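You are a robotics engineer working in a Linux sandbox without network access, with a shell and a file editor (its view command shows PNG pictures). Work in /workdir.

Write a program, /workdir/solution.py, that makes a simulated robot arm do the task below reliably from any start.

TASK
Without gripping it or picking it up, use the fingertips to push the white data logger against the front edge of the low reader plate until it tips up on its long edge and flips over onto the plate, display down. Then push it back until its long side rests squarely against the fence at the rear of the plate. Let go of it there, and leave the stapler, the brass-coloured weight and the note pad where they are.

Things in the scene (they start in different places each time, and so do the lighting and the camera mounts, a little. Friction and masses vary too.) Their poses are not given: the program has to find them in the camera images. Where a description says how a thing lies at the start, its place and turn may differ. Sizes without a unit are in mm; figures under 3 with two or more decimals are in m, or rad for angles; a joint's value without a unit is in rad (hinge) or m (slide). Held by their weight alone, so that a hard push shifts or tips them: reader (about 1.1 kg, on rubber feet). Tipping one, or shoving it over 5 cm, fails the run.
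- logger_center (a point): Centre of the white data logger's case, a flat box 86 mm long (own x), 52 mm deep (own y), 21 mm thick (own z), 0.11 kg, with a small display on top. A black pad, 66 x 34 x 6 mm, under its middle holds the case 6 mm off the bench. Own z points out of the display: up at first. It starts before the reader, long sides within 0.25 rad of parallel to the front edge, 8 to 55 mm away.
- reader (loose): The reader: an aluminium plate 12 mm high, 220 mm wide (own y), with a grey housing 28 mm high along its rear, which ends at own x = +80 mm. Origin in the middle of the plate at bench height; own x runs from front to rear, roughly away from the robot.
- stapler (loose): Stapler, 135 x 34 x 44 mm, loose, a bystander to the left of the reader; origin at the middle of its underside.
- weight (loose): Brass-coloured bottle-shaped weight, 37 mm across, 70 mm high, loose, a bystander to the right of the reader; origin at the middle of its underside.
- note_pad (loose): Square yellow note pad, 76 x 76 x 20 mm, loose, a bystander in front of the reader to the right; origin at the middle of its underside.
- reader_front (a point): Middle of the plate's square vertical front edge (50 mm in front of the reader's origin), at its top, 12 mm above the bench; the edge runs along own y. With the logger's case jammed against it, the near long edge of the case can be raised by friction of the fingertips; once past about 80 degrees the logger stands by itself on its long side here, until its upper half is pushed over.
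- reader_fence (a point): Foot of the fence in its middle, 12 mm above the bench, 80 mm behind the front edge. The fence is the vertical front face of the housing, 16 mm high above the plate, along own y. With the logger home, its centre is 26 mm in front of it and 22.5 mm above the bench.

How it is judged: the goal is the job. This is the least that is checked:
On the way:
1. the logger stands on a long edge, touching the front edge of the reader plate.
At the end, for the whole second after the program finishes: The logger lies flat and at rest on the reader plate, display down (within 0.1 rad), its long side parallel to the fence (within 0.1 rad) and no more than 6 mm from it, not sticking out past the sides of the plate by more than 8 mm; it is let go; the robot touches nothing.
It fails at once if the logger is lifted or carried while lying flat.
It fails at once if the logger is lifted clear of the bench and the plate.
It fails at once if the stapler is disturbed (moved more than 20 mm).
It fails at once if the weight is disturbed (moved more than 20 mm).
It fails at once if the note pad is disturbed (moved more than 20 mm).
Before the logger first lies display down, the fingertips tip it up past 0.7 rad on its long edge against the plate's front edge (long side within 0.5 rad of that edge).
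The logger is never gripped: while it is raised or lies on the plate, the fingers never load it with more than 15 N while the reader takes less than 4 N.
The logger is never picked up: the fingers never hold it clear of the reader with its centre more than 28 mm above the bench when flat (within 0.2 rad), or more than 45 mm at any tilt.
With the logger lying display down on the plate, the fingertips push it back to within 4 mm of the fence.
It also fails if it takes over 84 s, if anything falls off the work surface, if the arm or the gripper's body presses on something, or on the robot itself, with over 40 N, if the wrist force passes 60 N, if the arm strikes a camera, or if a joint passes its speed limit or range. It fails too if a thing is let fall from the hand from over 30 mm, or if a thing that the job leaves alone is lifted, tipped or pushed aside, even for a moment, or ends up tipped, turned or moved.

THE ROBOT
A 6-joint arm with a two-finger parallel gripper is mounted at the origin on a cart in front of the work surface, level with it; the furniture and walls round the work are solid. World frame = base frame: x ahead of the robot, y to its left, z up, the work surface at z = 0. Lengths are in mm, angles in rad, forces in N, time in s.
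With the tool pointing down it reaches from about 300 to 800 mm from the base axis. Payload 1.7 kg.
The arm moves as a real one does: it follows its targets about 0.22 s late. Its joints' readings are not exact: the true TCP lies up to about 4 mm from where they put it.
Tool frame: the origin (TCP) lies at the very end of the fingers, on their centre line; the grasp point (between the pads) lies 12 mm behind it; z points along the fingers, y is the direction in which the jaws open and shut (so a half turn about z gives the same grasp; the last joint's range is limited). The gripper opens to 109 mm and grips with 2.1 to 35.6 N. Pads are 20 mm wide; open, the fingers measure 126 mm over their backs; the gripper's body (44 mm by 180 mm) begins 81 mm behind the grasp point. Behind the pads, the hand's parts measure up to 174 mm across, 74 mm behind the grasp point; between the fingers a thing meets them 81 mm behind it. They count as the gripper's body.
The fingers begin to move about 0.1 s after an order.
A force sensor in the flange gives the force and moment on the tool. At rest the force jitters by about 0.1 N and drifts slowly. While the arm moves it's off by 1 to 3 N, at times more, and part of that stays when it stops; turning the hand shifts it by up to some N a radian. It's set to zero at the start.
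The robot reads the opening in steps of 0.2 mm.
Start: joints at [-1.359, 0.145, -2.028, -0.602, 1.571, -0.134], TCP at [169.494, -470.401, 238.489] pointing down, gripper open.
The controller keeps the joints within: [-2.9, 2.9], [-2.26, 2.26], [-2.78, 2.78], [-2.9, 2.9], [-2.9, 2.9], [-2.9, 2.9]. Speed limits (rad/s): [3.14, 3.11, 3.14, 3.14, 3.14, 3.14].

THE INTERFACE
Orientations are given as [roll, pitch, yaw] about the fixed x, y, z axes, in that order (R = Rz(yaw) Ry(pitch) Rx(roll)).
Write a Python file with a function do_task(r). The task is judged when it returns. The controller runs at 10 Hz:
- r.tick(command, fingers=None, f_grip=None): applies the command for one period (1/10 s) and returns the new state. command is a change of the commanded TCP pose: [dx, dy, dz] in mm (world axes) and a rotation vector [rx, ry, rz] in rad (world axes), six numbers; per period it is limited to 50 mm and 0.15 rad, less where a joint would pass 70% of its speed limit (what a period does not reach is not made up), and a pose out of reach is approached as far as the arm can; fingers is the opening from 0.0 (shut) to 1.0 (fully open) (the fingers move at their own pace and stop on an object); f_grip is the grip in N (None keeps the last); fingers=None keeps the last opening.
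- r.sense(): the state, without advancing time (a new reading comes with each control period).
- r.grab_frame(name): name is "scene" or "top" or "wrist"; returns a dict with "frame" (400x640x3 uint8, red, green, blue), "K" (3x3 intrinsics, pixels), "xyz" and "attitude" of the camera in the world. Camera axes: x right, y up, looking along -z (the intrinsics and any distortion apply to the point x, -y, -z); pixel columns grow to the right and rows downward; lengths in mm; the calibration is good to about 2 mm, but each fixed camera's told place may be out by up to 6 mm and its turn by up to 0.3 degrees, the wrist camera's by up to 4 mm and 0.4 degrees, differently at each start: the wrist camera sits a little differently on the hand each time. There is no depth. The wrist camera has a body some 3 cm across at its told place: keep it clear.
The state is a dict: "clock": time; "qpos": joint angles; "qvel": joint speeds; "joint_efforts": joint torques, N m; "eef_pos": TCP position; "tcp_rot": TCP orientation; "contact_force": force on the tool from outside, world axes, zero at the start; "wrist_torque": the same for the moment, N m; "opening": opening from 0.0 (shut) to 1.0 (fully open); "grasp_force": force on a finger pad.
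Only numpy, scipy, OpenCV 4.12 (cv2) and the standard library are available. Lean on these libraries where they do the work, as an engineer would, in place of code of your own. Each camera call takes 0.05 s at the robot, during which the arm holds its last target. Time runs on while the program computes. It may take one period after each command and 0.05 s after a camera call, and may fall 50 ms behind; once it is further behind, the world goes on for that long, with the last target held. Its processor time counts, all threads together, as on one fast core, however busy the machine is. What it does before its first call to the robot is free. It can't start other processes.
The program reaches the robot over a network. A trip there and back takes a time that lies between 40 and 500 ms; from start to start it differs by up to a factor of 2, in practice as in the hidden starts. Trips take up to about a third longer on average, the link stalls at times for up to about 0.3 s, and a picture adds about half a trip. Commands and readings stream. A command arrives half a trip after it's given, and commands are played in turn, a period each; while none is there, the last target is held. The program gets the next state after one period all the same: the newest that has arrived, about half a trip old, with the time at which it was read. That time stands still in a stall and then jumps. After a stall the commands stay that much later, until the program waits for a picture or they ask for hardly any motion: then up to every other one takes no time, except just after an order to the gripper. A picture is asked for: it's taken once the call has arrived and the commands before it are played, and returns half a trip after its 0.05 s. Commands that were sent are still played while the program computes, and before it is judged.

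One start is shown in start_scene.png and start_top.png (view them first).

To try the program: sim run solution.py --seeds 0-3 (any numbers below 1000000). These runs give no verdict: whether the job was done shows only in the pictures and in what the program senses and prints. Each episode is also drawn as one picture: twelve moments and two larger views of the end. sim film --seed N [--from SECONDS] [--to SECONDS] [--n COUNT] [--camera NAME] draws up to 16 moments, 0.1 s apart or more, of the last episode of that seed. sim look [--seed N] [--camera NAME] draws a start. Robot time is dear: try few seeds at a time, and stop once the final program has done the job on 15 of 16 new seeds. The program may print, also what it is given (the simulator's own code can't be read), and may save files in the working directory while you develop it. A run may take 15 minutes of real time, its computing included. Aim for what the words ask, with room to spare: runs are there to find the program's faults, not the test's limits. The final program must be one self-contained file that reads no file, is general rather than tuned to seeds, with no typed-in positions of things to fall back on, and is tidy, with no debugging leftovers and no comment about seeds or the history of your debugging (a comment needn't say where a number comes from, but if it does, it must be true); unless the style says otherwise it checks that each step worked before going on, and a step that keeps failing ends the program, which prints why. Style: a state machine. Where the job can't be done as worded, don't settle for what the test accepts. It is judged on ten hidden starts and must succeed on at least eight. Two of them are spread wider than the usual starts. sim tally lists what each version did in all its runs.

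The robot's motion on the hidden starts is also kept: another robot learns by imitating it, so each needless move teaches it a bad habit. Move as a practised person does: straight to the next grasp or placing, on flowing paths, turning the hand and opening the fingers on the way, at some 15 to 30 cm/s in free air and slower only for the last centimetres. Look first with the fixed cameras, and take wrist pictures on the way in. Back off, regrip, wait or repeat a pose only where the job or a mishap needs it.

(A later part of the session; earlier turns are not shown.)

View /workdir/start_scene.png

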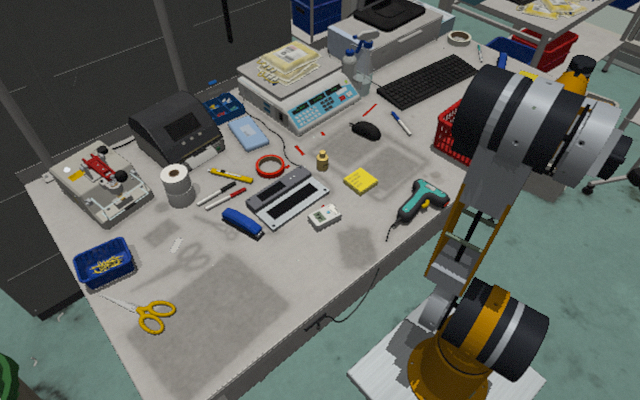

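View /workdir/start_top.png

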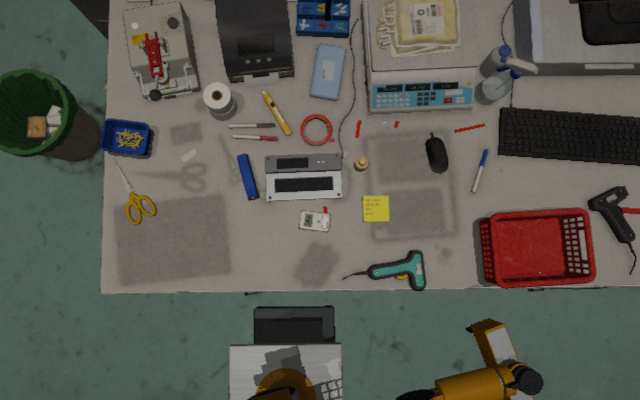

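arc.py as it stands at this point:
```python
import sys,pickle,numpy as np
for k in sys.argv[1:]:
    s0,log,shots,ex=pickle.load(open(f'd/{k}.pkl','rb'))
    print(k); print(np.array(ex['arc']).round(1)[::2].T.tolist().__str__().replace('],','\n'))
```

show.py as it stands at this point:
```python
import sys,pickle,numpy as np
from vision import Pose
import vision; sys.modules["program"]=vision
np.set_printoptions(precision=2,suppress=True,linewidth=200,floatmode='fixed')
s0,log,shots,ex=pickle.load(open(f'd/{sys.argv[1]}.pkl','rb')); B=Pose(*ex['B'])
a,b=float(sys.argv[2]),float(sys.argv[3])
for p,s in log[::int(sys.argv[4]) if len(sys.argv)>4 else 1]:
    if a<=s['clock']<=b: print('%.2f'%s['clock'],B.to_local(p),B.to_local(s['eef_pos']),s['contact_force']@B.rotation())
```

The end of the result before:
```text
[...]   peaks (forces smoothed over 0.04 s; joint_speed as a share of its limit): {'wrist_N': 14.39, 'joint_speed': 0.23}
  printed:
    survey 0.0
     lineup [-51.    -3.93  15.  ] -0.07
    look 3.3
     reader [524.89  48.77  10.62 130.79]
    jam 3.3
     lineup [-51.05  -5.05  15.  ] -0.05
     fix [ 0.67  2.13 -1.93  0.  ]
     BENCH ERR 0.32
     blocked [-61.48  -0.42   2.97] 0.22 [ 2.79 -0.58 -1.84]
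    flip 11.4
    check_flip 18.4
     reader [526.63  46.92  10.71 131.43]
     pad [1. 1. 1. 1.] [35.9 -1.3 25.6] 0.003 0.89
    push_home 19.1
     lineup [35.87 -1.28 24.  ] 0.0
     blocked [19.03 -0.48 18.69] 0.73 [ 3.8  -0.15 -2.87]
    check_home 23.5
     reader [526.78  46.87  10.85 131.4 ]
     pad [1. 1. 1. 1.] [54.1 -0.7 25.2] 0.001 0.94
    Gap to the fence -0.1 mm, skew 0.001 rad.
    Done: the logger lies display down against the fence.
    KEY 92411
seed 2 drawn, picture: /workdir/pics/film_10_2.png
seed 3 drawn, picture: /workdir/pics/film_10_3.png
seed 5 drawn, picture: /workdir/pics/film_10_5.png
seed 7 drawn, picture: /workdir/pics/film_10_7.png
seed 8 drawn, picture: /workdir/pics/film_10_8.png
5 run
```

```bash
cd /workdir; python3 arc.py 18452 93539 18250 92411 3202 | cut -c1-1200; python3 show.py 18452 12.2 19.4;  sim film --seed 3 --from 12.6 --to 19.2 --n 16 --camera wrist; sim film --seed 2 --from 19 --to 26 --n 16 --camera wrist; ls -t pics | head -3
```

```text
18452
[[12.5, 12.6, 12.9, 13.0, 13.2, 13.5, 13.6, 13.9, 14.1, 14.3, 14.4, 14.7, 14.8, 14.9, 15.2, 15.5, 15.6, 15.9, 16.1, 16.2, 16.4, 16.6, 16.8, 17.1, 17.3, 17.4, 29.6, 29.8, 30.0, 30.2, 30.4, 30.6, 30.8, 31.0, 31.2, 31.4, 31.6, 31.8, 32.0, 32.2, 32.4, 32.6, 32.8, 33.0, 33.2, 33.4, 33.6, 33.8, 34.0, 34.2, 34.4
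 [0.6, 0.4, 0.8, 2.8, 6.3, 9.9, 13.2, 17.0, 20.6, 24.2, 26.8, 28.8, 30.7, 32.4, 36.7, 38.5, 40.6, 44.0, 47.6, 51.0, 54.6, 58.2, 61.5, 64.8, 68.1, 71.3, 0.7, 0.3, 0.5, 4.3, 7.5, 10.6, 14.0, 17.3, 20.7, 24.6, 27.2, 30.5, 33.1, 35.9, 38.8, 42.1, 45.6, 49.4, 53.0, 55.8, 58.8, 61.8, 64.8, 67.7, 71.0
 [2.8, 5.3, 6.2, 8.5, 8.7, 8.7, 8.5, 8.2, 6.7, 2.6, -0.4, 0.0, 0.1, 0.5, 6.6, 8.9, 11.7, 12.7, 13.3, 13.0, 11.6, 9.0, 6.3, 6.7, 6.6, 7.5, 4.3, 5.1, -0.5, 7.4, 7.4, 7.3, 6.6, 6.4, 3.0, 0.2, -1.6, 1.4, 3.5, 6.4, 9.2, 9.7, 9.4, 5.7, 2.7, -0.2, -0.5, -1.4, -0.9, -1.5, -1.2
 [1.5, 4.6, 7.7, 10.8, 13.9, 17.0, 20.1, 23.2, 26.3, 29.4, 32.5, 35.6, 38.7, 41.8, 44.9, 48.0, 51.1, 54.1, 57.2, 60.3, 63.4, 66.5, 69.6, 72.7, 75.8, 78.9, 3.1, 6.2, 9.3, 12.4, 15.5, 18.6, 21.7, 24.8, 27.8, 30.9, 34.0, 37.1, 40.2, 43.3, 46.4, 49.5, 52.6, 55.7, 58.8, 61.9, 65.0, 68.1, 71.2, 74.3, 77.3
 [1.4, 1.4, 1.4, 1.4, 1.0, 0.8, 0.6, 0.4, 0.4, 0.6, 0.9, 1.2, 1.5, 1.7, 1.6, 1.2, 0.7, 0.4, -0.1, -0.5, -0.8, -0.9, -0.9, -1.0, -1.1, -1.2, 1.4, 1.4, 1.4, 1.4, 1.1, 1.1, 1.0, 1.0, 1.2, 1.5, 1.8, 2.0, 2.1, 2.0, 1.7, 1.4, 1.2, 1.2, 1.4, 1.7, 2.0, 2.3, 2.6, 2.9, 3.2]]
93539
[[12.2, 12.4, 12.6, 12.8, 13.0, 13.2, 13.4, 13.6, 13.8, 14.0, 14.2, 14.4, 14.6, 14.8, 15.0, 15.2, 15.4, 15.6, 15.8, 16.0, 16.2, 16.4, 16.6, 16.8, 17.0, 17.2, 29.2, 29.4, 29.6, 29.8, 30.0, 30.2, 30.4, 30.6, 30.8, 31.0, 31.2, 31.4, 31.6, 31.8, 32.0, 32.2, 32.4, 32.6, 32.8, 33.0, 33.2, 33.4, 33.6, 33.8, 33.9, 46.1, 46.2, 46.5, 46.6, 46.8, 47.0, 47.2, 47.5, 47.6, 47.8, 48.0, 48.2, 48.4, 48.6, 48.8, 49.0, 49.2, 49.4, 49.7, 49.8, 50.0, 50.3, 50.4, 50.7, 50.8, 51.0
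 [0.8, 0.7, 0.8, 3.2, 6.6, 9.9, 13.3, 16.9, 20.3, 23.8, 26.7, 28.5, 31.3, 34.4, 37.0, 39.5, 42.0, 45.2, 48.6, 51.9, 55.9, 59.3, 63.0, 66.5, 69.6, 72.6, 0.8, 0.7, 2.5, 5.3, 8.9, 12.6, 15.9, 19.4, 22.9, 26.1, 28.0, 30.2, 33.7, 36.3, 38.8, 41.4, 44.4, 47.7, 51.3, 54.8, 58.4, 62.1, 65.3, 68.7, 70.9, 0.8, 0.7, 1.5, 4.3, 7.7, 11.0, 14.6, 18.1, 21.4, 24.9, 27.2, 28.8, 31.6, 34.1, 36.6, 39.7, 42.6, 46.1, 49.6, 54.5, 57.6, 60.7, 63.5, 66.7, 69.6, 72.7
 [2.7, 5.4, 5.3, 6.7, 6.5, 6.7, 6.7, 7.1, 5.5, 2.5, -0.0, -1.0, -0.5, 1.5, 5.6, 9.1, 10.6, 12.0, 12.5, 13.6, 12.5, 10.9, 8.0, 7.2, 6.5, 6.6, 3.9, 5.2, 5.9, 7.4, 6.6, 7.1, 7.1, 6.4, 4.2, 0.4, 0.3, -0.0, 0.5, 3.5, 7.2, 10.2, 11.9, 13.0, 12.2, 11.3, 9.6, 8.8, 7.5, 6.9, 7.1, 4.4, 6.7, 4.2, 6.9, 6.4, 6.3, 7.2, 6.5, 4.9, 1.4, -0.5, -0.7, 4.0, 7.7, 9.5, 10.5, 10.6, 12.4, 13.2, 4.8, 0.7, 0.5, 0.2, -0.2, -0.6, -0.6
 [1.5, 4.6, 7.7, 10.8, 13.9, 17.0, 20.1, 23.2, 26.3, 29.4, 32.5, 35.6, 38.7, 41.8, 44.9, 48.0, 51.1, 54.1, 57.2, 60.3, 63.4, 66.5, 69.6, 72.7, 75.8, 78.9, 3.1, 6.2, 9.3, 12.4, 15.5, 18.6, 21.7, 24.8, 27.8, 30.9, 34.0, 37.1, 40.2, 43.3, 46.4, 49.5, 52.6, 55.7, 58.8, 61.9, 65.0, 68.1, 71.2, 74.3, 77.3, 1.5, 4.6, 7.7, 10.8, 13.9, 17.0, 20.1, 23.2, 26.3, 29.4, 32.5, 35.6, 38.7, 41.8, 44.9, 48.0, 51.1, 54.1, 57.2, 60.3, 63.4, 66.5, 69.6, 72.7, 75.8, 78.9
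 [1.4, 1.4, 1.4, 1.4, 1.3, 1.2, 1.1, 1.0, 1.0, 1.2, 1.5, 1.8, 2.1, 2.4, 2.3, 1.9, 1.6, 1.2, 0.8, 0.3, -0.2, -0.5, -0.6, -0.7, -0.8, -0.9, 1.4, 1.4, 1.4, 1.3, 1.2, 1.1, 0.9, 0.9, 1.0, 1.3, 1.6, 1.9, 2.2, 2.3, 2.0, 1.7, 1.2, 0.7, 0.3, -0.0, -0.3, -0.5, -0.7, -0.8, -0.9, 1.4, 1.4, 1.4, 1.4, 1.3, 1.2, 1.1, 1.0, 1.0, 1.3, 1.6, 1.9, 2.0, 1.7, 1.4, 1.2, 0.8, 0.4, -0.2, -0.0, 0.3, 0.6, 0.9, 1.2, 1.5, 1.8]]
18250
[[12.8, 13.0, 13.2, 13.5, 13.6, 13.8, 14.0, 14.2, 14.4, 14.6, 14.8, 15.0, 15.2, 15.4, 15.6, 15.9, 16.0, 16.2, 16.4, 16.6, 16.8, 17.0, 17.2, 17.4, 17.6, 17.8
 [0.8, 0.7, 0.6, 0.1, 1.9, 6.6, 9.9, 13.2, 16.4, 19.9, 23.8, 26.1, 28.4, 31.7, 34.5, 37.2, 40.2, 43.8, 47.9, 51.6, 54.3, 57.3, 60.5, 63.6, 66.6, 69.7
 [2.4, 5.7, 7.9, 3.5, 2.5, 6.0, 6.0, 6.6, 5.0, 3.4, 1.0, -0.9, 0.1, 4.5, 7.6, 10.5, 12.1, 11.6, 5.9, 0.8, -1.1, -0.7, -0.1, -0.0, -0.6, -0.7
 [1.5, 4.6, 7.7, 10.8, 13.9, 17.0, 20.1, 23.2, 26.3, 29.4, 32.5, 35.6, 38.7, 41.8, 44.9, 48.0, 51.1, 54.1, 57.2, 60.3, 63.4, 66.5, 69.6, 72.7, 75.8, 78.9
 [1.4, 1.4, 1.4, 1.4, 1.4, 1.3, 1.3, 1.2, 1.3, 1.5, 1.8, 2.1, 2.4, 2.3, 1.9, 1.6, 1.2, 0.9, 1.0, 1.3, 1.6, 1.9, 2.2, 2.5, 2.8, 3.1]]
92411
[[11.4, 11.6, 11.8, 12.0, 12.2, 12.5, 12.7, 12.8, 13.1, 13.3, 13.4, 13.6, 13.8, 14.0, 14.2, 14.4, 14.6, 14.8, 15.1, 15.2, 15.4, 15.7, 15.9, 16.0, 16.2, 16.4
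 [0.8, 0.8, 0.7, 2.4, 5.7, 9.3, 12.7, 15.6, 19.4, 22.8, 25.3, 27.3, 30.2, 32.9, 35.3, 38.4, 41.6, 45.0, 48.7, 52.9, 55.8, 58.9, 61.9, 64.6, 67.8, 70.6
 [2.6, 5.2, 5.6, 5.1, 6.3, 6.0, 6.5, 6.1, 4.8, 1.6, -0.4, -0.2, 3.0, 6.2, 8.7, 10.3, 11.1, 11.0, 11.3, 4.2, 1.5, 0.3, 0.6, 0.6, 0.8, 0.4
 [1.5, 4.6, 7.7, 10.8, 13.9, 17.0, 20.1, 23.2, 26.3, 29.4, 32.5, 35.6, 38.7, 41.8, 44.9, 48.0, 51.1, 54.1, 57.2, 60.3, 63.4, 66.5, 69.6, 72.7, 75.8, 78.9
 [1.4, 1.4, 1.4, 1.4, 1.3, 1.3, 1.2, 1.2, 1.3, 1.5, 1.8, 2.1, 2.2, 2.0, 1.7, 1.5, 1.1, 0.8, 0.5, 0.6, 0.9, 1.2, 1.5, 1.8, 2.1, 2.4]]
3202
[[12.2, 12.4, 12.6, 12.8, 13.0, 13.2, 13.4, 13.6, 13.8, 14.0, 14.2, 14.4, 14.5, 14.8, 15.0, 15.2, 15.4, 15.6, 15.8, 16.0, 16.2, 16.4, 16.6, 16.8, 17.0, 17.2
 [0.8, 0.6, 0.4, 0.0, 3.9, 7.8, 11.1, 14.3, 17.6, 21.1, 24.7, 27.1, 30.0, 33.1, 35.8, 38.7, 42.0, 45.5, 49.9, 53.1, 55.8, 58.8, 61.7, 64.9, 68.0, 71.0
 [2.7, 6.0, 6.7, -0.0, 4.5, 6.0, 6.7, 7.0, 3.9, 1.8, -1.4, -1.3, 1.6, 4.6, 7.7, 10.2, 10.4, 10.9, 5.6, 0.8, -0.7, -1.7, -1.3, -1.6, -1.7, -1.7
 [1.5, 4.6, 7.7, 10.8, 13.9, 17.0, 20.1, 23.2, 26.3, 29.4, 32.5, 35.6, 38.7, 41.8, 44.9, 48.0, 51.1, 54.1, 57.2, 60.3, 63.4, 66.5, 69.6, 72.7, 75.8, 78.9
 [1.4, 1.4, 1.4, 1.4, 1.4, 1.3, 1.2, 1.1, 1.3, 1.6, 1.9, 2.2, 2.4, 2.4, 2.1, 1.8, 1.5, 1.2, 1.2, 1.5, 1.8, 2.1, 2.4, 2.7, 3.0, 3.3]]
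12.25 [-61.87  -2.76   2.40] [-62.78  -3.23   3.13] [-3.19 -0.54 -1.62]
12.35 [-61.67  -2.76   2.40] [-62.76  -3.22   3.04] [-4.09 -0.39 -1.34]
12.46 [-61.47  -2.76   2.40] [-62.72  -3.24   2.94] [-5.50 -0.76 -1.10]
12.55 [-61.49  -2.76   3.92] [-62.68  -3.22   2.87] [-7.22 -0.85 -0.77]
12.64 [-61.59  -2.76   5.30] [-62.70  -3.22   2.76] [-7.49 -0.88 -0.83]
12.76 [-61.65  -2.76   6.67] [-62.69  -3.22   2.66] [-8.52 -0.93 -0.56]
12.86 [-61.68  -2.76   8.05] [-62.69  -3.20   3.10] [-7.83 -0.76 -1.92]
12.96 [-61.67  -2.76   9.42] [-62.66  -3.23   4.07] [-9.46 -0.50 -2.25]
13.04 [-61.63  -2.76  10.80] [-62.64  -3.27   4.99] [-11.41   0.47  -2.25]
13.15 [-61.54  -2.76  12.17] [-62.17  -3.38   6.63] [-10.56   1.05  -2.07]
13.25 [-61.64  -2.76  13.56] [-61.84  -3.52   8.17] [-10.90   1.16  -1.62]
13.36 [-61.63  -2.76  14.96] [-61.48  -3.64   9.82] [-10.58   1.99  -1.68]
13.46 [-61.54  -2.76  16.34] [-61.18  -3.75  11.31] [-10.96   2.03  -0.83]
13.54 [-61.39  -2.76  17.73] [-60.89  -3.73  12.61] [-11.57   1.89  -1.15]
13.64 [-61.23  -2.76  19.12] [-60.65  -3.78  14.17] [-9.56  1.79 -0.40]
13.76 [-61.02  -2.76  20.50] [-60.40  -3.82  15.99] [-10.95   1.52  -0.02]
13.86 [-60.77  -2.76  21.88] [-60.14  -3.86  17.49] [-9.49  1.32 -0.47]
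13.93 [-60.47  -2.76  23.25] [-59.94  -3.86  18.63] [-9.10  2.07  0.06]
14.06 [-60.09  -2.76  24.60] [-59.55  -3.90  20.58] [-8.30  1.85 -0.02]
14.16 [-59.66  -2.76  25.94] [-59.24  -3.87  22.11] [-5.84  2.03 -0.38]
14.26 [-59.12  -2.77  27.23] [-58.93  -3.92  23.69] [-3.67  0.88 -1.70]
14.36 [-58.45  -2.77  28.47] [-58.78  -3.94  25.12] [-1.79 -0.13 -1.61]
14.44 [-57.76  -2.77  29.69] [-58.83  -3.88  26.10] [-1.78 -0.54 -1.90]
14.56 [-57.03  -2.77  30.89] [-59.01  -3.52  27.25] [-2.41 -0.23 -2.17]
14.66 [-56.27  -2.77  32.06] [-59.19  -3.15  28.16] [-2.38  0.08 -1.76]
14.75 [-55.48  -2.78  33.21] [-59.48  -2.80  28.84] [-2.32  0.39 -1.76]
14.85 [-54.67  -2.78  34.33] [-58.93  -2.76  29.97] [-2.22 -0.50 -0.85]
14.93 [-53.82  -2.78  35.43] [-57.81  -2.89  31.22] [-2.54  0.13 -1.06]
14.93 [-52.95  -2.78  36.50] [-57.81  -2.89  31.22] [-2.54  0.13 -1.06]
15.16 [-52.07  -2.78  37.55] [-56.28  -2.92  33.59] [-6.81  0.12  1.34]
15.25 [-51.26  -2.79  38.65] [-55.75  -2.91  34.51] [-8.86  0.48  2.52]
15.36 [-50.58  -2.79  39.85] [-55.31  -2.93  35.27] [-9.64  0.13  2.68]
15.46 [-49.88  -2.79  41.05] [-54.90  -2.91  35.90] [-10.65  -0.39   2.75]
15.56 [-49.12  -2.79  42.22] [-54.38  -2.92  36.74] [-11.89  -0.64   4.03]
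15.64 [-48.34  -2.79  43.38] [-53.86  -2.89  37.56] [-12.49   0.28   5.61]
15.76 [-47.54  -2.80  44.54] [-53.02  -2.93  38.89] [-12.25  -0.22   5.44]
15.86 [-46.67  -2.80  45.65] [-52.19  -2.96  40.18] [-13.60   0.03   5.72]
15.96 [-45.78  -2.80  46.74] [-51.27  -3.00  41.50] [-13.04  -0.08   7.04]
16.06 [-44.89  -2.80  47.85] [-50.31  -3.03  42.83] [-13.19  -0.04   5.84]
16.15 [-43.95  -2.81  48.93] [-49.40  -3.06  44.03] [-12.57   0.37   6.63]
16.25 [-42.97  -2.81  49.97] [-48.36  -3.10  45.32] [-11.91   0.77   7.53]
16.36 [-41.96  -2.81  51.00] [-47.20  -3.14  46.68] [-11.10   0.24   6.64]
16.45 [-40.90  -2.81  51.98] [-46.19  -3.15  47.83] [-10.40   0.82   6.69]
16.55 [-39.79  -2.82  52.89] [-45.04  -3.19  49.07] [-9.10  0.89  5.01]
16.65 [-38.62  -2.82  53.73] [-43.89  -3.21  50.24] [-8.56  0.96  4.96]
16.75 [-37.41  -2.82  54.51] [-42.73  -3.23  51.36] [-7.39  0.30  3.80]
16.85 [-36.17  -2.83  55.23] [-41.60  -3.26  52.41] [-6.31  0.78  2.62]
16.96 [-34.88  -2.83  55.87] [-40.34  -3.27  53.40] [-6.09  1.65  4.39]
17.06 [-33.59  -2.83  56.51] [-39.14  -3.31  54.26] [-5.63  1.27  4.56]
17.15 [-32.31  -2.84  57.17] [-38.02  -3.33  55.05] [-5.33  1.13  4.70]
17.26 [-31.01  -2.84  57.79] [-36.58  -3.35  55.98] [-5.46  1.05  4.50]
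17.35 [-29.68  -2.84  58.36] [-35.33  -3.38  56.75] [-5.95  1.43  5.69]
17.45 [-28.34  -2.85  58.91] [-33.95  -3.42  57.52] [-5.68  1.12  5.28]
17.56 [-27.00  -2.85  59.44] [-32.43  -3.44  58.35] [-5.72  1.32  5.37]
17.65 [-25.45  -2.85  59.40] [-31.19  -3.46  58.97] [-4.86  0.80  5.46]
17.75 [-23.90  -2.86  59.37] [-29.80  -3.48  59.63] [-4.59  1.14  5.82]
17.85 [-22.34  -2.86  59.34] [-28.40  -3.52  60.26] [-4.66  2.14  5.53]
17.95 [-20.79  -2.87  59.30] [-26.97  -3.53  60.84] [-4.59  1.33  5.51]
18.05 [-19.23  -2.87  59.30] [-25.33  -3.56  61.43] [-4.82  0.38  5.08]
18.16 [-17.66  -2.88  59.37] [-23.46  -3.59  62.13] [-2.97  0.06  4.71]
18.26 [-16.05  -2.88  59.52] [-21.85  -3.61  62.70] [-2.43  0.39  2.79]
18.36 [-14.39  -2.88  59.78] [-20.36  -3.62  63.07] [-2.07  1.11  3.15]
18.46 [-12.66  -2.89  60.16] [-18.37  -3.72  63.20] [-3.61  2.02  7.94]
18.56 [-10.82  -2.89  60.67] [-16.31  -3.75  63.56] [-3.33  2.29  8.89]
18.66 [-8.83 -2.90 61.23] [-14.60  -3.76  63.81] [-3.25  2.89  8.74]
18.75 [-6.62 -2.90 61.74] [-13.05  -3.76  64.02] [-2.99  2.11  8.05]
18.86 [-4.16 -2.91 62.14] [-11.33  -3.77  64.23] [-2.29  2.49  7.05]
18.96 [-1.40 -2.92 62.40] [-9.80 -3.75 64.36] [-2.00  1.16  5.73]
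19.06 [ 1.70 -2.93 62.55] [-8.23 -3.73 64.51] [-1.82 -0.04  4.05]
19.13 [ 5.18 -2.94 62.72] [-6.98 -3.73 64.56] [-2.28  0.26  3.34]
19.25 [ 9.09 -2.95 62.90] [-4.60 -3.75 64.47] [-2.11 -0.90  5.52]
19.34 [13.39 -2.96 63.11] [-2.33 -3.78 64.59] [-5.65  0.01 11.39]
picture: /workdir/pics/part_1_3.png
picture: /workdir/pics/part_2_2.png
part_2_2.png
part_1_3.png
film_10_8.png
```

View /workdir/pics/part_1_3.png

View /workdir/pics/part_2_2.png

```bash
cd /workdir; python3 show.py 3202 19.7 26.2; python3 show.py 93539 11.9 15;  python3 show.py 18452 11 12.3
```

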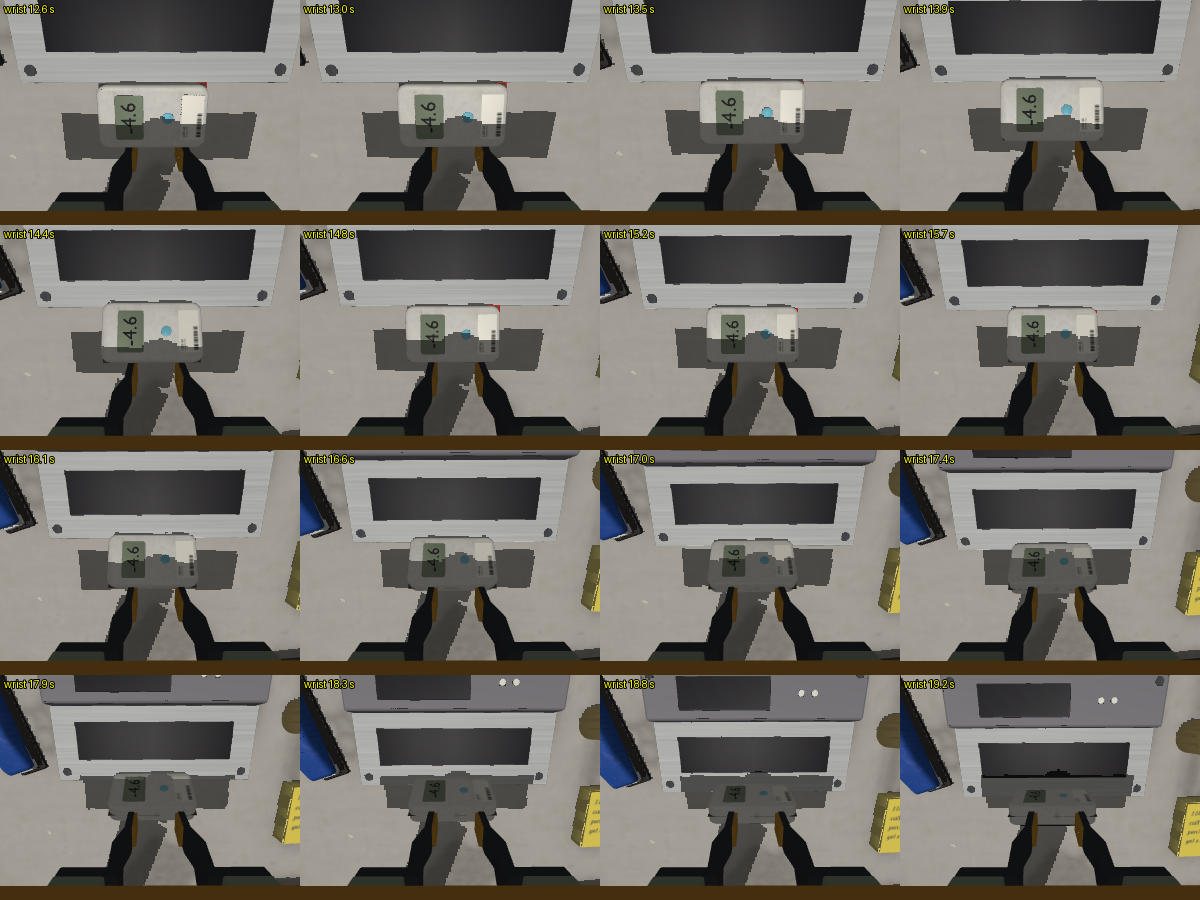

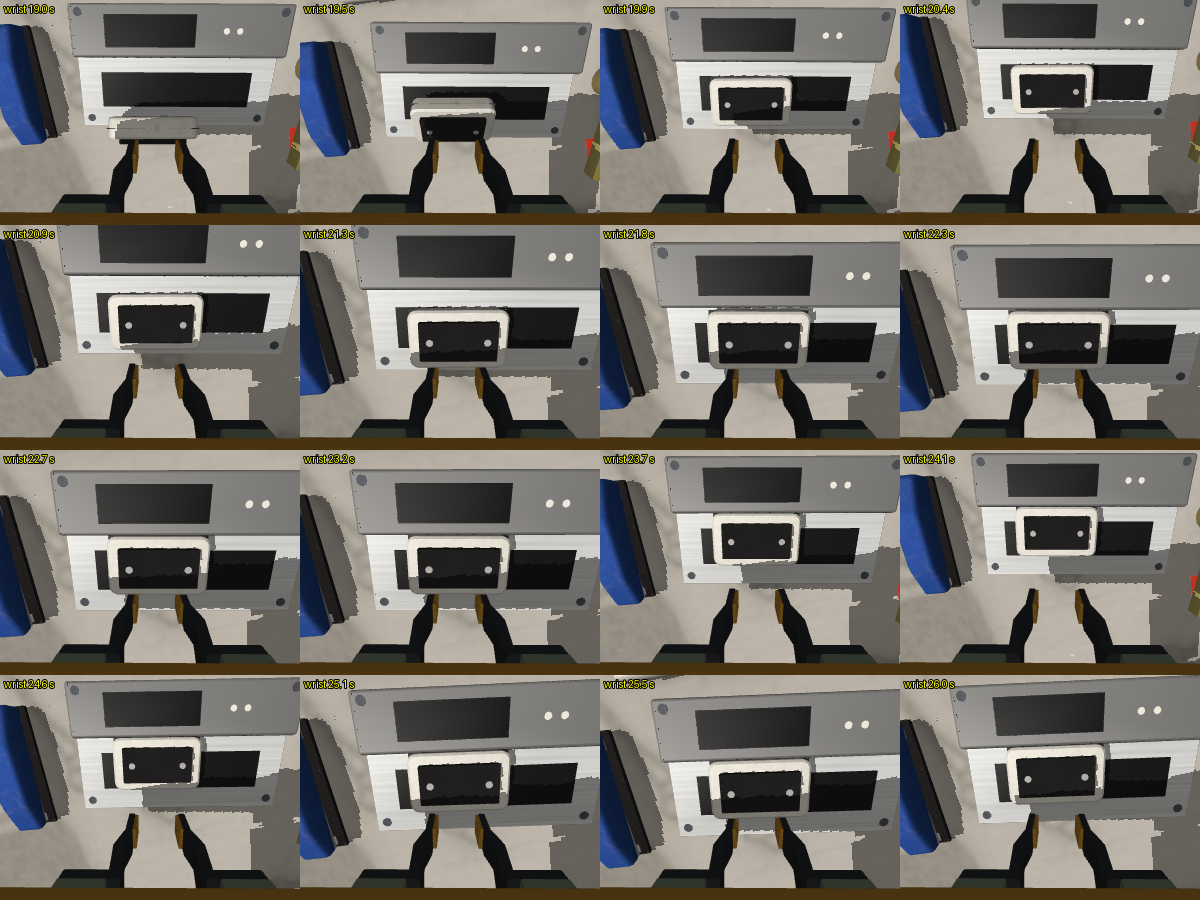

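```text
19.77 [-12.00   0.00  62.00] [10.83 -0.92 61.15] [ 0.74  1.59 -0.06]
20.27 [-11.73   0.38  60.09] [-10.90  -0.81  62.76] [ 0.05  1.22 -0.46]
20.38 [-10.90   1.51  54.35] [-11.43  -0.67  62.68] [ 0.27  0.93 -0.89]
20.48 [-9.42  3.03 44.75] [-11.35  -0.46  62.86] [ 0.55  0.98 -0.40]
20.58 [-7.37  3.31 33.93] [-10.35   0.15  63.16] [ 0.09  1.00 -0.26]
20.67 [-6.61  3.31 26.49] [-10.71   0.75  59.18] [0.39 1.28 1.05]
20.76 [-6.16  3.31 20.94] [-11.17   1.49  50.85] [-0.42  1.92  1.16]
20.88 [-2.60  3.29 18.25] [-9.27  2.31 38.44] [-0.28  1.20  0.54]
20.98 [ 1.86  3.26 18.13] [-8.28  2.50 30.57] [0.49 1.17 0.20]
21.08 [ 6.32  3.23 18.13] [-6.74  2.73 24.11] [0.24 1.38 0.05]
21.18 [10.53  3.21 18.13] [-3.71  3.14 21.02] [-1.47  0.90  0.12]
21.28 [13.90  3.19 18.13] [ 1.42  3.87 20.99] [-0.96  1.55 -0.55]
21.38 [16.29  3.17 18.13] [ 5.98  4.53 21.09] [-1.32  0.99  0.25]
21.48 [17.76  3.17 18.13] [ 9.35  4.68 20.36] [-1.91  0.88  1.37]
21.56 [17.96  3.16 18.13] [11.85  4.28 19.95] [-1.62  1.13  0.72]
21.67 [18.16  3.16 18.13] [14.83  3.56 19.54] [-1.99  1.55  1.79]
21.78 [18.36  3.16 18.13] [16.84  3.07 19.25] [-1.50  1.07  0.79]
21.88 [18.56  3.16 18.13] [17.65  2.87 19.15] [-1.27  0.11  0.91]
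21.98 [18.76  3.16 18.13] [18.08  2.79 19.12] [-1.27  0.36  1.02]
22.08 [18.96  3.16 18.13] [18.39  2.75 19.10] [-1.04  0.71  0.55]
22.18 [19.16  3.16 18.13] [18.60  2.71 19.05] [-1.14  1.01  1.12]
22.27 [19.36  3.16 18.13] [18.80  2.69 19.01] [-1.49  1.00  1.52]
22.37 [19.56  3.16 18.13] [18.98  2.69 19.01] [-1.46  0.99  1.14]
22.48 [19.76  3.15 18.13] [19.19  2.69 18.96] [-1.70  0.40  0.99]
22.56 [19.96  3.15 18.13] [19.37  2.67 18.97] [-1.70  0.36  0.74]
22.68 [20.16  3.15 18.13] [19.44  2.69 18.89] [-3.71 -0.17  2.44]
22.77 [20.36  3.15 18.13] [19.48  2.69 18.86] [-6.45 -0.80  4.93]
22.88 [18.74  3.16 18.59] [19.50  2.68 18.82] [-8.42 -0.66  6.32]
22.98 [13.91  3.19 19.97] [19.53  2.70 18.79] [-10.05  -0.70   8.04]
23.08 [ 7.51  3.23 23.33] [19.52  2.69 18.75] [-9.92 -0.47  7.49]
23.18 [ 4.29  3.25 30.67] [19.41  2.67 18.67] [0.05 1.17 0.97]
23.28 [ 2.05  3.26 39.95] [14.95  2.06 17.03] [-0.56  1.20  0.09]
23.38 [-0.50  3.27 50.47] [ 9.70  1.33 19.93] [ 0.23  1.41 -0.29]
23.48 [-2.47  3.29 58.61] [ 7.06  0.99 27.82] [-0.03  0.92 -0.56]
23.58 [-3.65  3.29 63.50] [ 6.04  1.33 38.49] [ 0.19  0.44 -0.06]
23.67 [-4.04  3.29 65.13] [ 3.41  1.84 46.22] [-0.03  0.93 -0.11]
24.07 [-3.29  3.40 63.51] [-3.26  2.83 65.16] [ 0.05  1.10 -0.22]
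24.18 [-1.03  3.73 58.64] [-3.83  2.77 65.19] [0.62 1.66 0.07]
24.24 [ 2.73  4.28 50.52] [-3.87  2.78 65.18] [ 0.48  1.53 -0.08]
24.38 [ 6.31  4.56 39.46] [-3.97  2.79 64.89] [0.77 0.80 0.45]
24.47 [ 7.84  4.48 30.65] [-3.96  2.85 60.86] [-0.21  0.82  0.57]
24.57 [ 8.14  4.46 24.45] [ 0.23  3.44 53.84] [-0.09  0.79  0.64]
24.68 [ 8.52  4.44 19.55] [ 3.72  3.93 43.64] [-0.04  1.31 -0.38]
24.78 [12.40  4.22 18.34] [ 5.43  4.18 34.36] [-0.11  0.90  0.32]
24.88 [16.40  4.00 18.34] [ 6.51  4.34 27.96] [0.38 1.00 0.94]
24.96 [19.51  3.82 18.34] [ 7.59  4.52 23.74] [0.05 1.31 0.00]
25.06 [21.74  3.70 18.34] [10.21  4.91 21.00] [-0.93  1.23 -0.69]
25.06 [23.11  3.62 18.34] [10.21  4.91 21.00] [-0.93  1.23 -0.69]
25.27 [23.31  3.61 18.34] [18.82  5.40 21.15] [-19.39  -0.40  14.54]
25.38 [21.72  3.70 18.80] [19.58  5.63 20.21] [-16.72   1.05  11.80]
25.48 [16.97  3.97 20.16] [21.26  5.80 20.22] [-16.74   1.97  11.34]
25.57 [10.64  4.32 23.49] [22.06  5.86 20.19] [-15.38   2.19  11.16]
25.68 [ 7.75  4.49 30.87] [22.09  5.87 20.20] [-15.38   2.27  11.04]
25.78 [ 6.02  4.58 40.19] [20.40  5.27 19.28] [1.08 1.44 0.55]
25.88 [ 4.06  4.69 50.73] [15.26  4.41 19.58] [ 0.13  0.79 -0.26]
25.98 [ 2.55  4.78 58.85] [11.15  3.73 26.05] [ 0.16  1.37 -1.20]
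26.08 [ 1.65  4.83 63.72] [10.47  3.57 36.44] [-0.37  0.39 -0.12]
26.18 [ 1.35  4.85 65.34] [ 8.00  3.18 45.77] [-0.66  0.90 -0.74]
12.00 [-65.50  -5.41   2.19] [-66.17  -5.87   2.97] [-2.44 -2.29  0.41]
12.10 [-65.30  -5.41   2.19] [-66.14  -5.87   2.93] [-4.18 -2.37  2.00]
12.19 [-65.10  -5.41   2.19] [-66.10  -5.86   2.90] [-5.24 -2.29  2.77]
12.28 [-64.87  -5.41   3.71] [-66.09  -5.86   2.86] [-7.09 -2.98  4.24]
12.39 [-64.97  -5.41   5.09] [-66.08  -5.86   2.79] [-8.31 -3.18  4.98]
12.49 [-65.03  -5.41   6.46] [-66.10  -5.85   2.74] [-8.81 -3.03  5.27]
12.58 [-65.06  -5.41   7.83] [-66.09  -5.84   2.90] [-5.95 -3.32  0.04]
12.69 [-65.05  -5.41   9.21] [-66.06  -5.84   3.83] [-7.98 -3.34 -0.86]
12.79 [-65.01  -5.41  10.59] [-65.79  -5.84   5.10] [-8.81 -2.39 -0.40]
12.89 [-64.92  -5.41  11.96] [-65.30  -5.83   6.65] [-8.06 -2.32 -1.00]
12.99 [-64.88  -5.41  13.34] [-64.89  -5.85   8.17] [-8.45 -2.39 -0.84]
13.09 [-64.76  -5.41  14.71] [-64.49  -5.88   9.68] [-8.55 -2.16 -0.95]
13.18 [-64.61  -5.41  16.08] [-64.15  -5.87  11.05] [-8.44 -2.88 -1.23]
13.30 [-64.41  -5.41  17.45] [-63.73  -5.87  12.82] [-8.39 -2.56 -0.54]
13.38 [-64.17  -5.41  18.81] [-63.50  -5.89  14.02] [-8.77 -2.75 -0.64]
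13.49 [-63.91  -5.41  20.17] [-63.18  -5.89  15.62] [-9.11 -2.67 -0.34]
13.59 [-63.64  -5.41  21.53] [-62.93  -5.89  17.06] [-8.83 -2.06  0.62]
13.70 [-63.32  -5.41  22.88] [-62.68  -5.91  18.63] [-8.12 -2.26 -0.19]
13.79 [-62.93  -5.41  24.21] [-62.41  -5.91  19.97] [-6.74 -2.37 -0.18]
13.90 [-62.44  -5.41  25.51] [-62.10  -5.92  21.61] [-4.87 -2.32  0.24]
13.99 [-61.86  -5.41  26.77] [-61.83  -5.91  23.00] [-3.58 -2.57  0.97]
14.09 [-61.20  -5.41  27.99] [-61.63  -5.92  24.44] [-2.07 -2.91 -0.54]
14.19 [-60.51  -5.41  29.19] [-61.68  -5.92  25.61] [-1.87 -2.25 -0.60]
14.28 [-59.79  -5.40  30.37] [-61.88  -5.92  26.52] [-0.95 -2.34 -1.70]
14.40 [-59.04  -5.40  31.53] [-62.24  -5.91  27.54] [-1.32 -2.43 -0.67]
14.48 [-58.26  -5.40  32.66] [-62.27  -5.90  28.34] [-0.95 -2.60 -0.78]
14.59 [-57.45  -5.40  33.77] [-61.09  -5.93  29.82] [-2.08 -1.88 -0.57]
14.70 [-56.62  -5.40  34.85] [-59.98  -5.87  31.19] [-2.70 -3.37 -0.62]
14.80 [-55.76  -5.40  35.90] [-59.46  -5.79  32.17] [-4.24 -3.90  0.62]
14.88 [-54.90  -5.40  36.95] [-58.97  -5.83  32.99] [-5.59 -3.22  1.76]
14.99 [-54.12  -5.40  38.05] [-58.30  -5.85  34.09] [-8.21 -3.65  2.72]
11.04 [-64.27  -2.75   2.40] [-66.24  -3.17   3.23] [-2.35 -0.58 -1.06]
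11.08 [-64.07  -2.75   2.40] [-65.74  -3.16   3.23] [-1.72  0.05 -1.58]
11.26 [-63.87  -2.75   2.40] [-64.76  -3.17   3.17] [-2.41 -0.31 -1.38]
11.35 [-63.67  -2.75   2.40] [-64.49  -3.17   3.18] [-2.49  0.04 -1.68]
11.44 [-63.47  -2.75   2.40] [-64.28  -3.16   3.18] [-2.65 -0.09 -1.92]
11.54 [-63.27  -2.75   2.40] [-64.04  -3.18   3.21] [-2.77 -0.31 -1.59]
11.66 [-63.07  -2.76   2.40] [-63.84  -3.22   3.20] [-2.73  0.05 -1.39]
11.75 [-62.87  -2.76   2.40] [-63.62  -3.22   3.21] [-2.92 -0.25 -1.86]
11.86 [-62.67  -2.76   2.40] [-63.41  -3.22   3.21] [-2.69 -0.19 -1.91]
11.96 [-62.47  -2.76   2.40] [-63.19  -3.22   3.22] [-2.41  0.33 -1.79]
12.03 [-62.27  -2.76   2.40] [-63.04  -3.23   3.23] [-2.61 -0.01 -1.71]
12.13 [-62.07  -2.76   2.40] [-62.85  -3.22   3.22] [-2.46  0.08 -1.73]
12.25 [-61.87  -2.76   2.40] [-62.78  -3.23   3.13] [-3.19 -0.54 -1.62]
```

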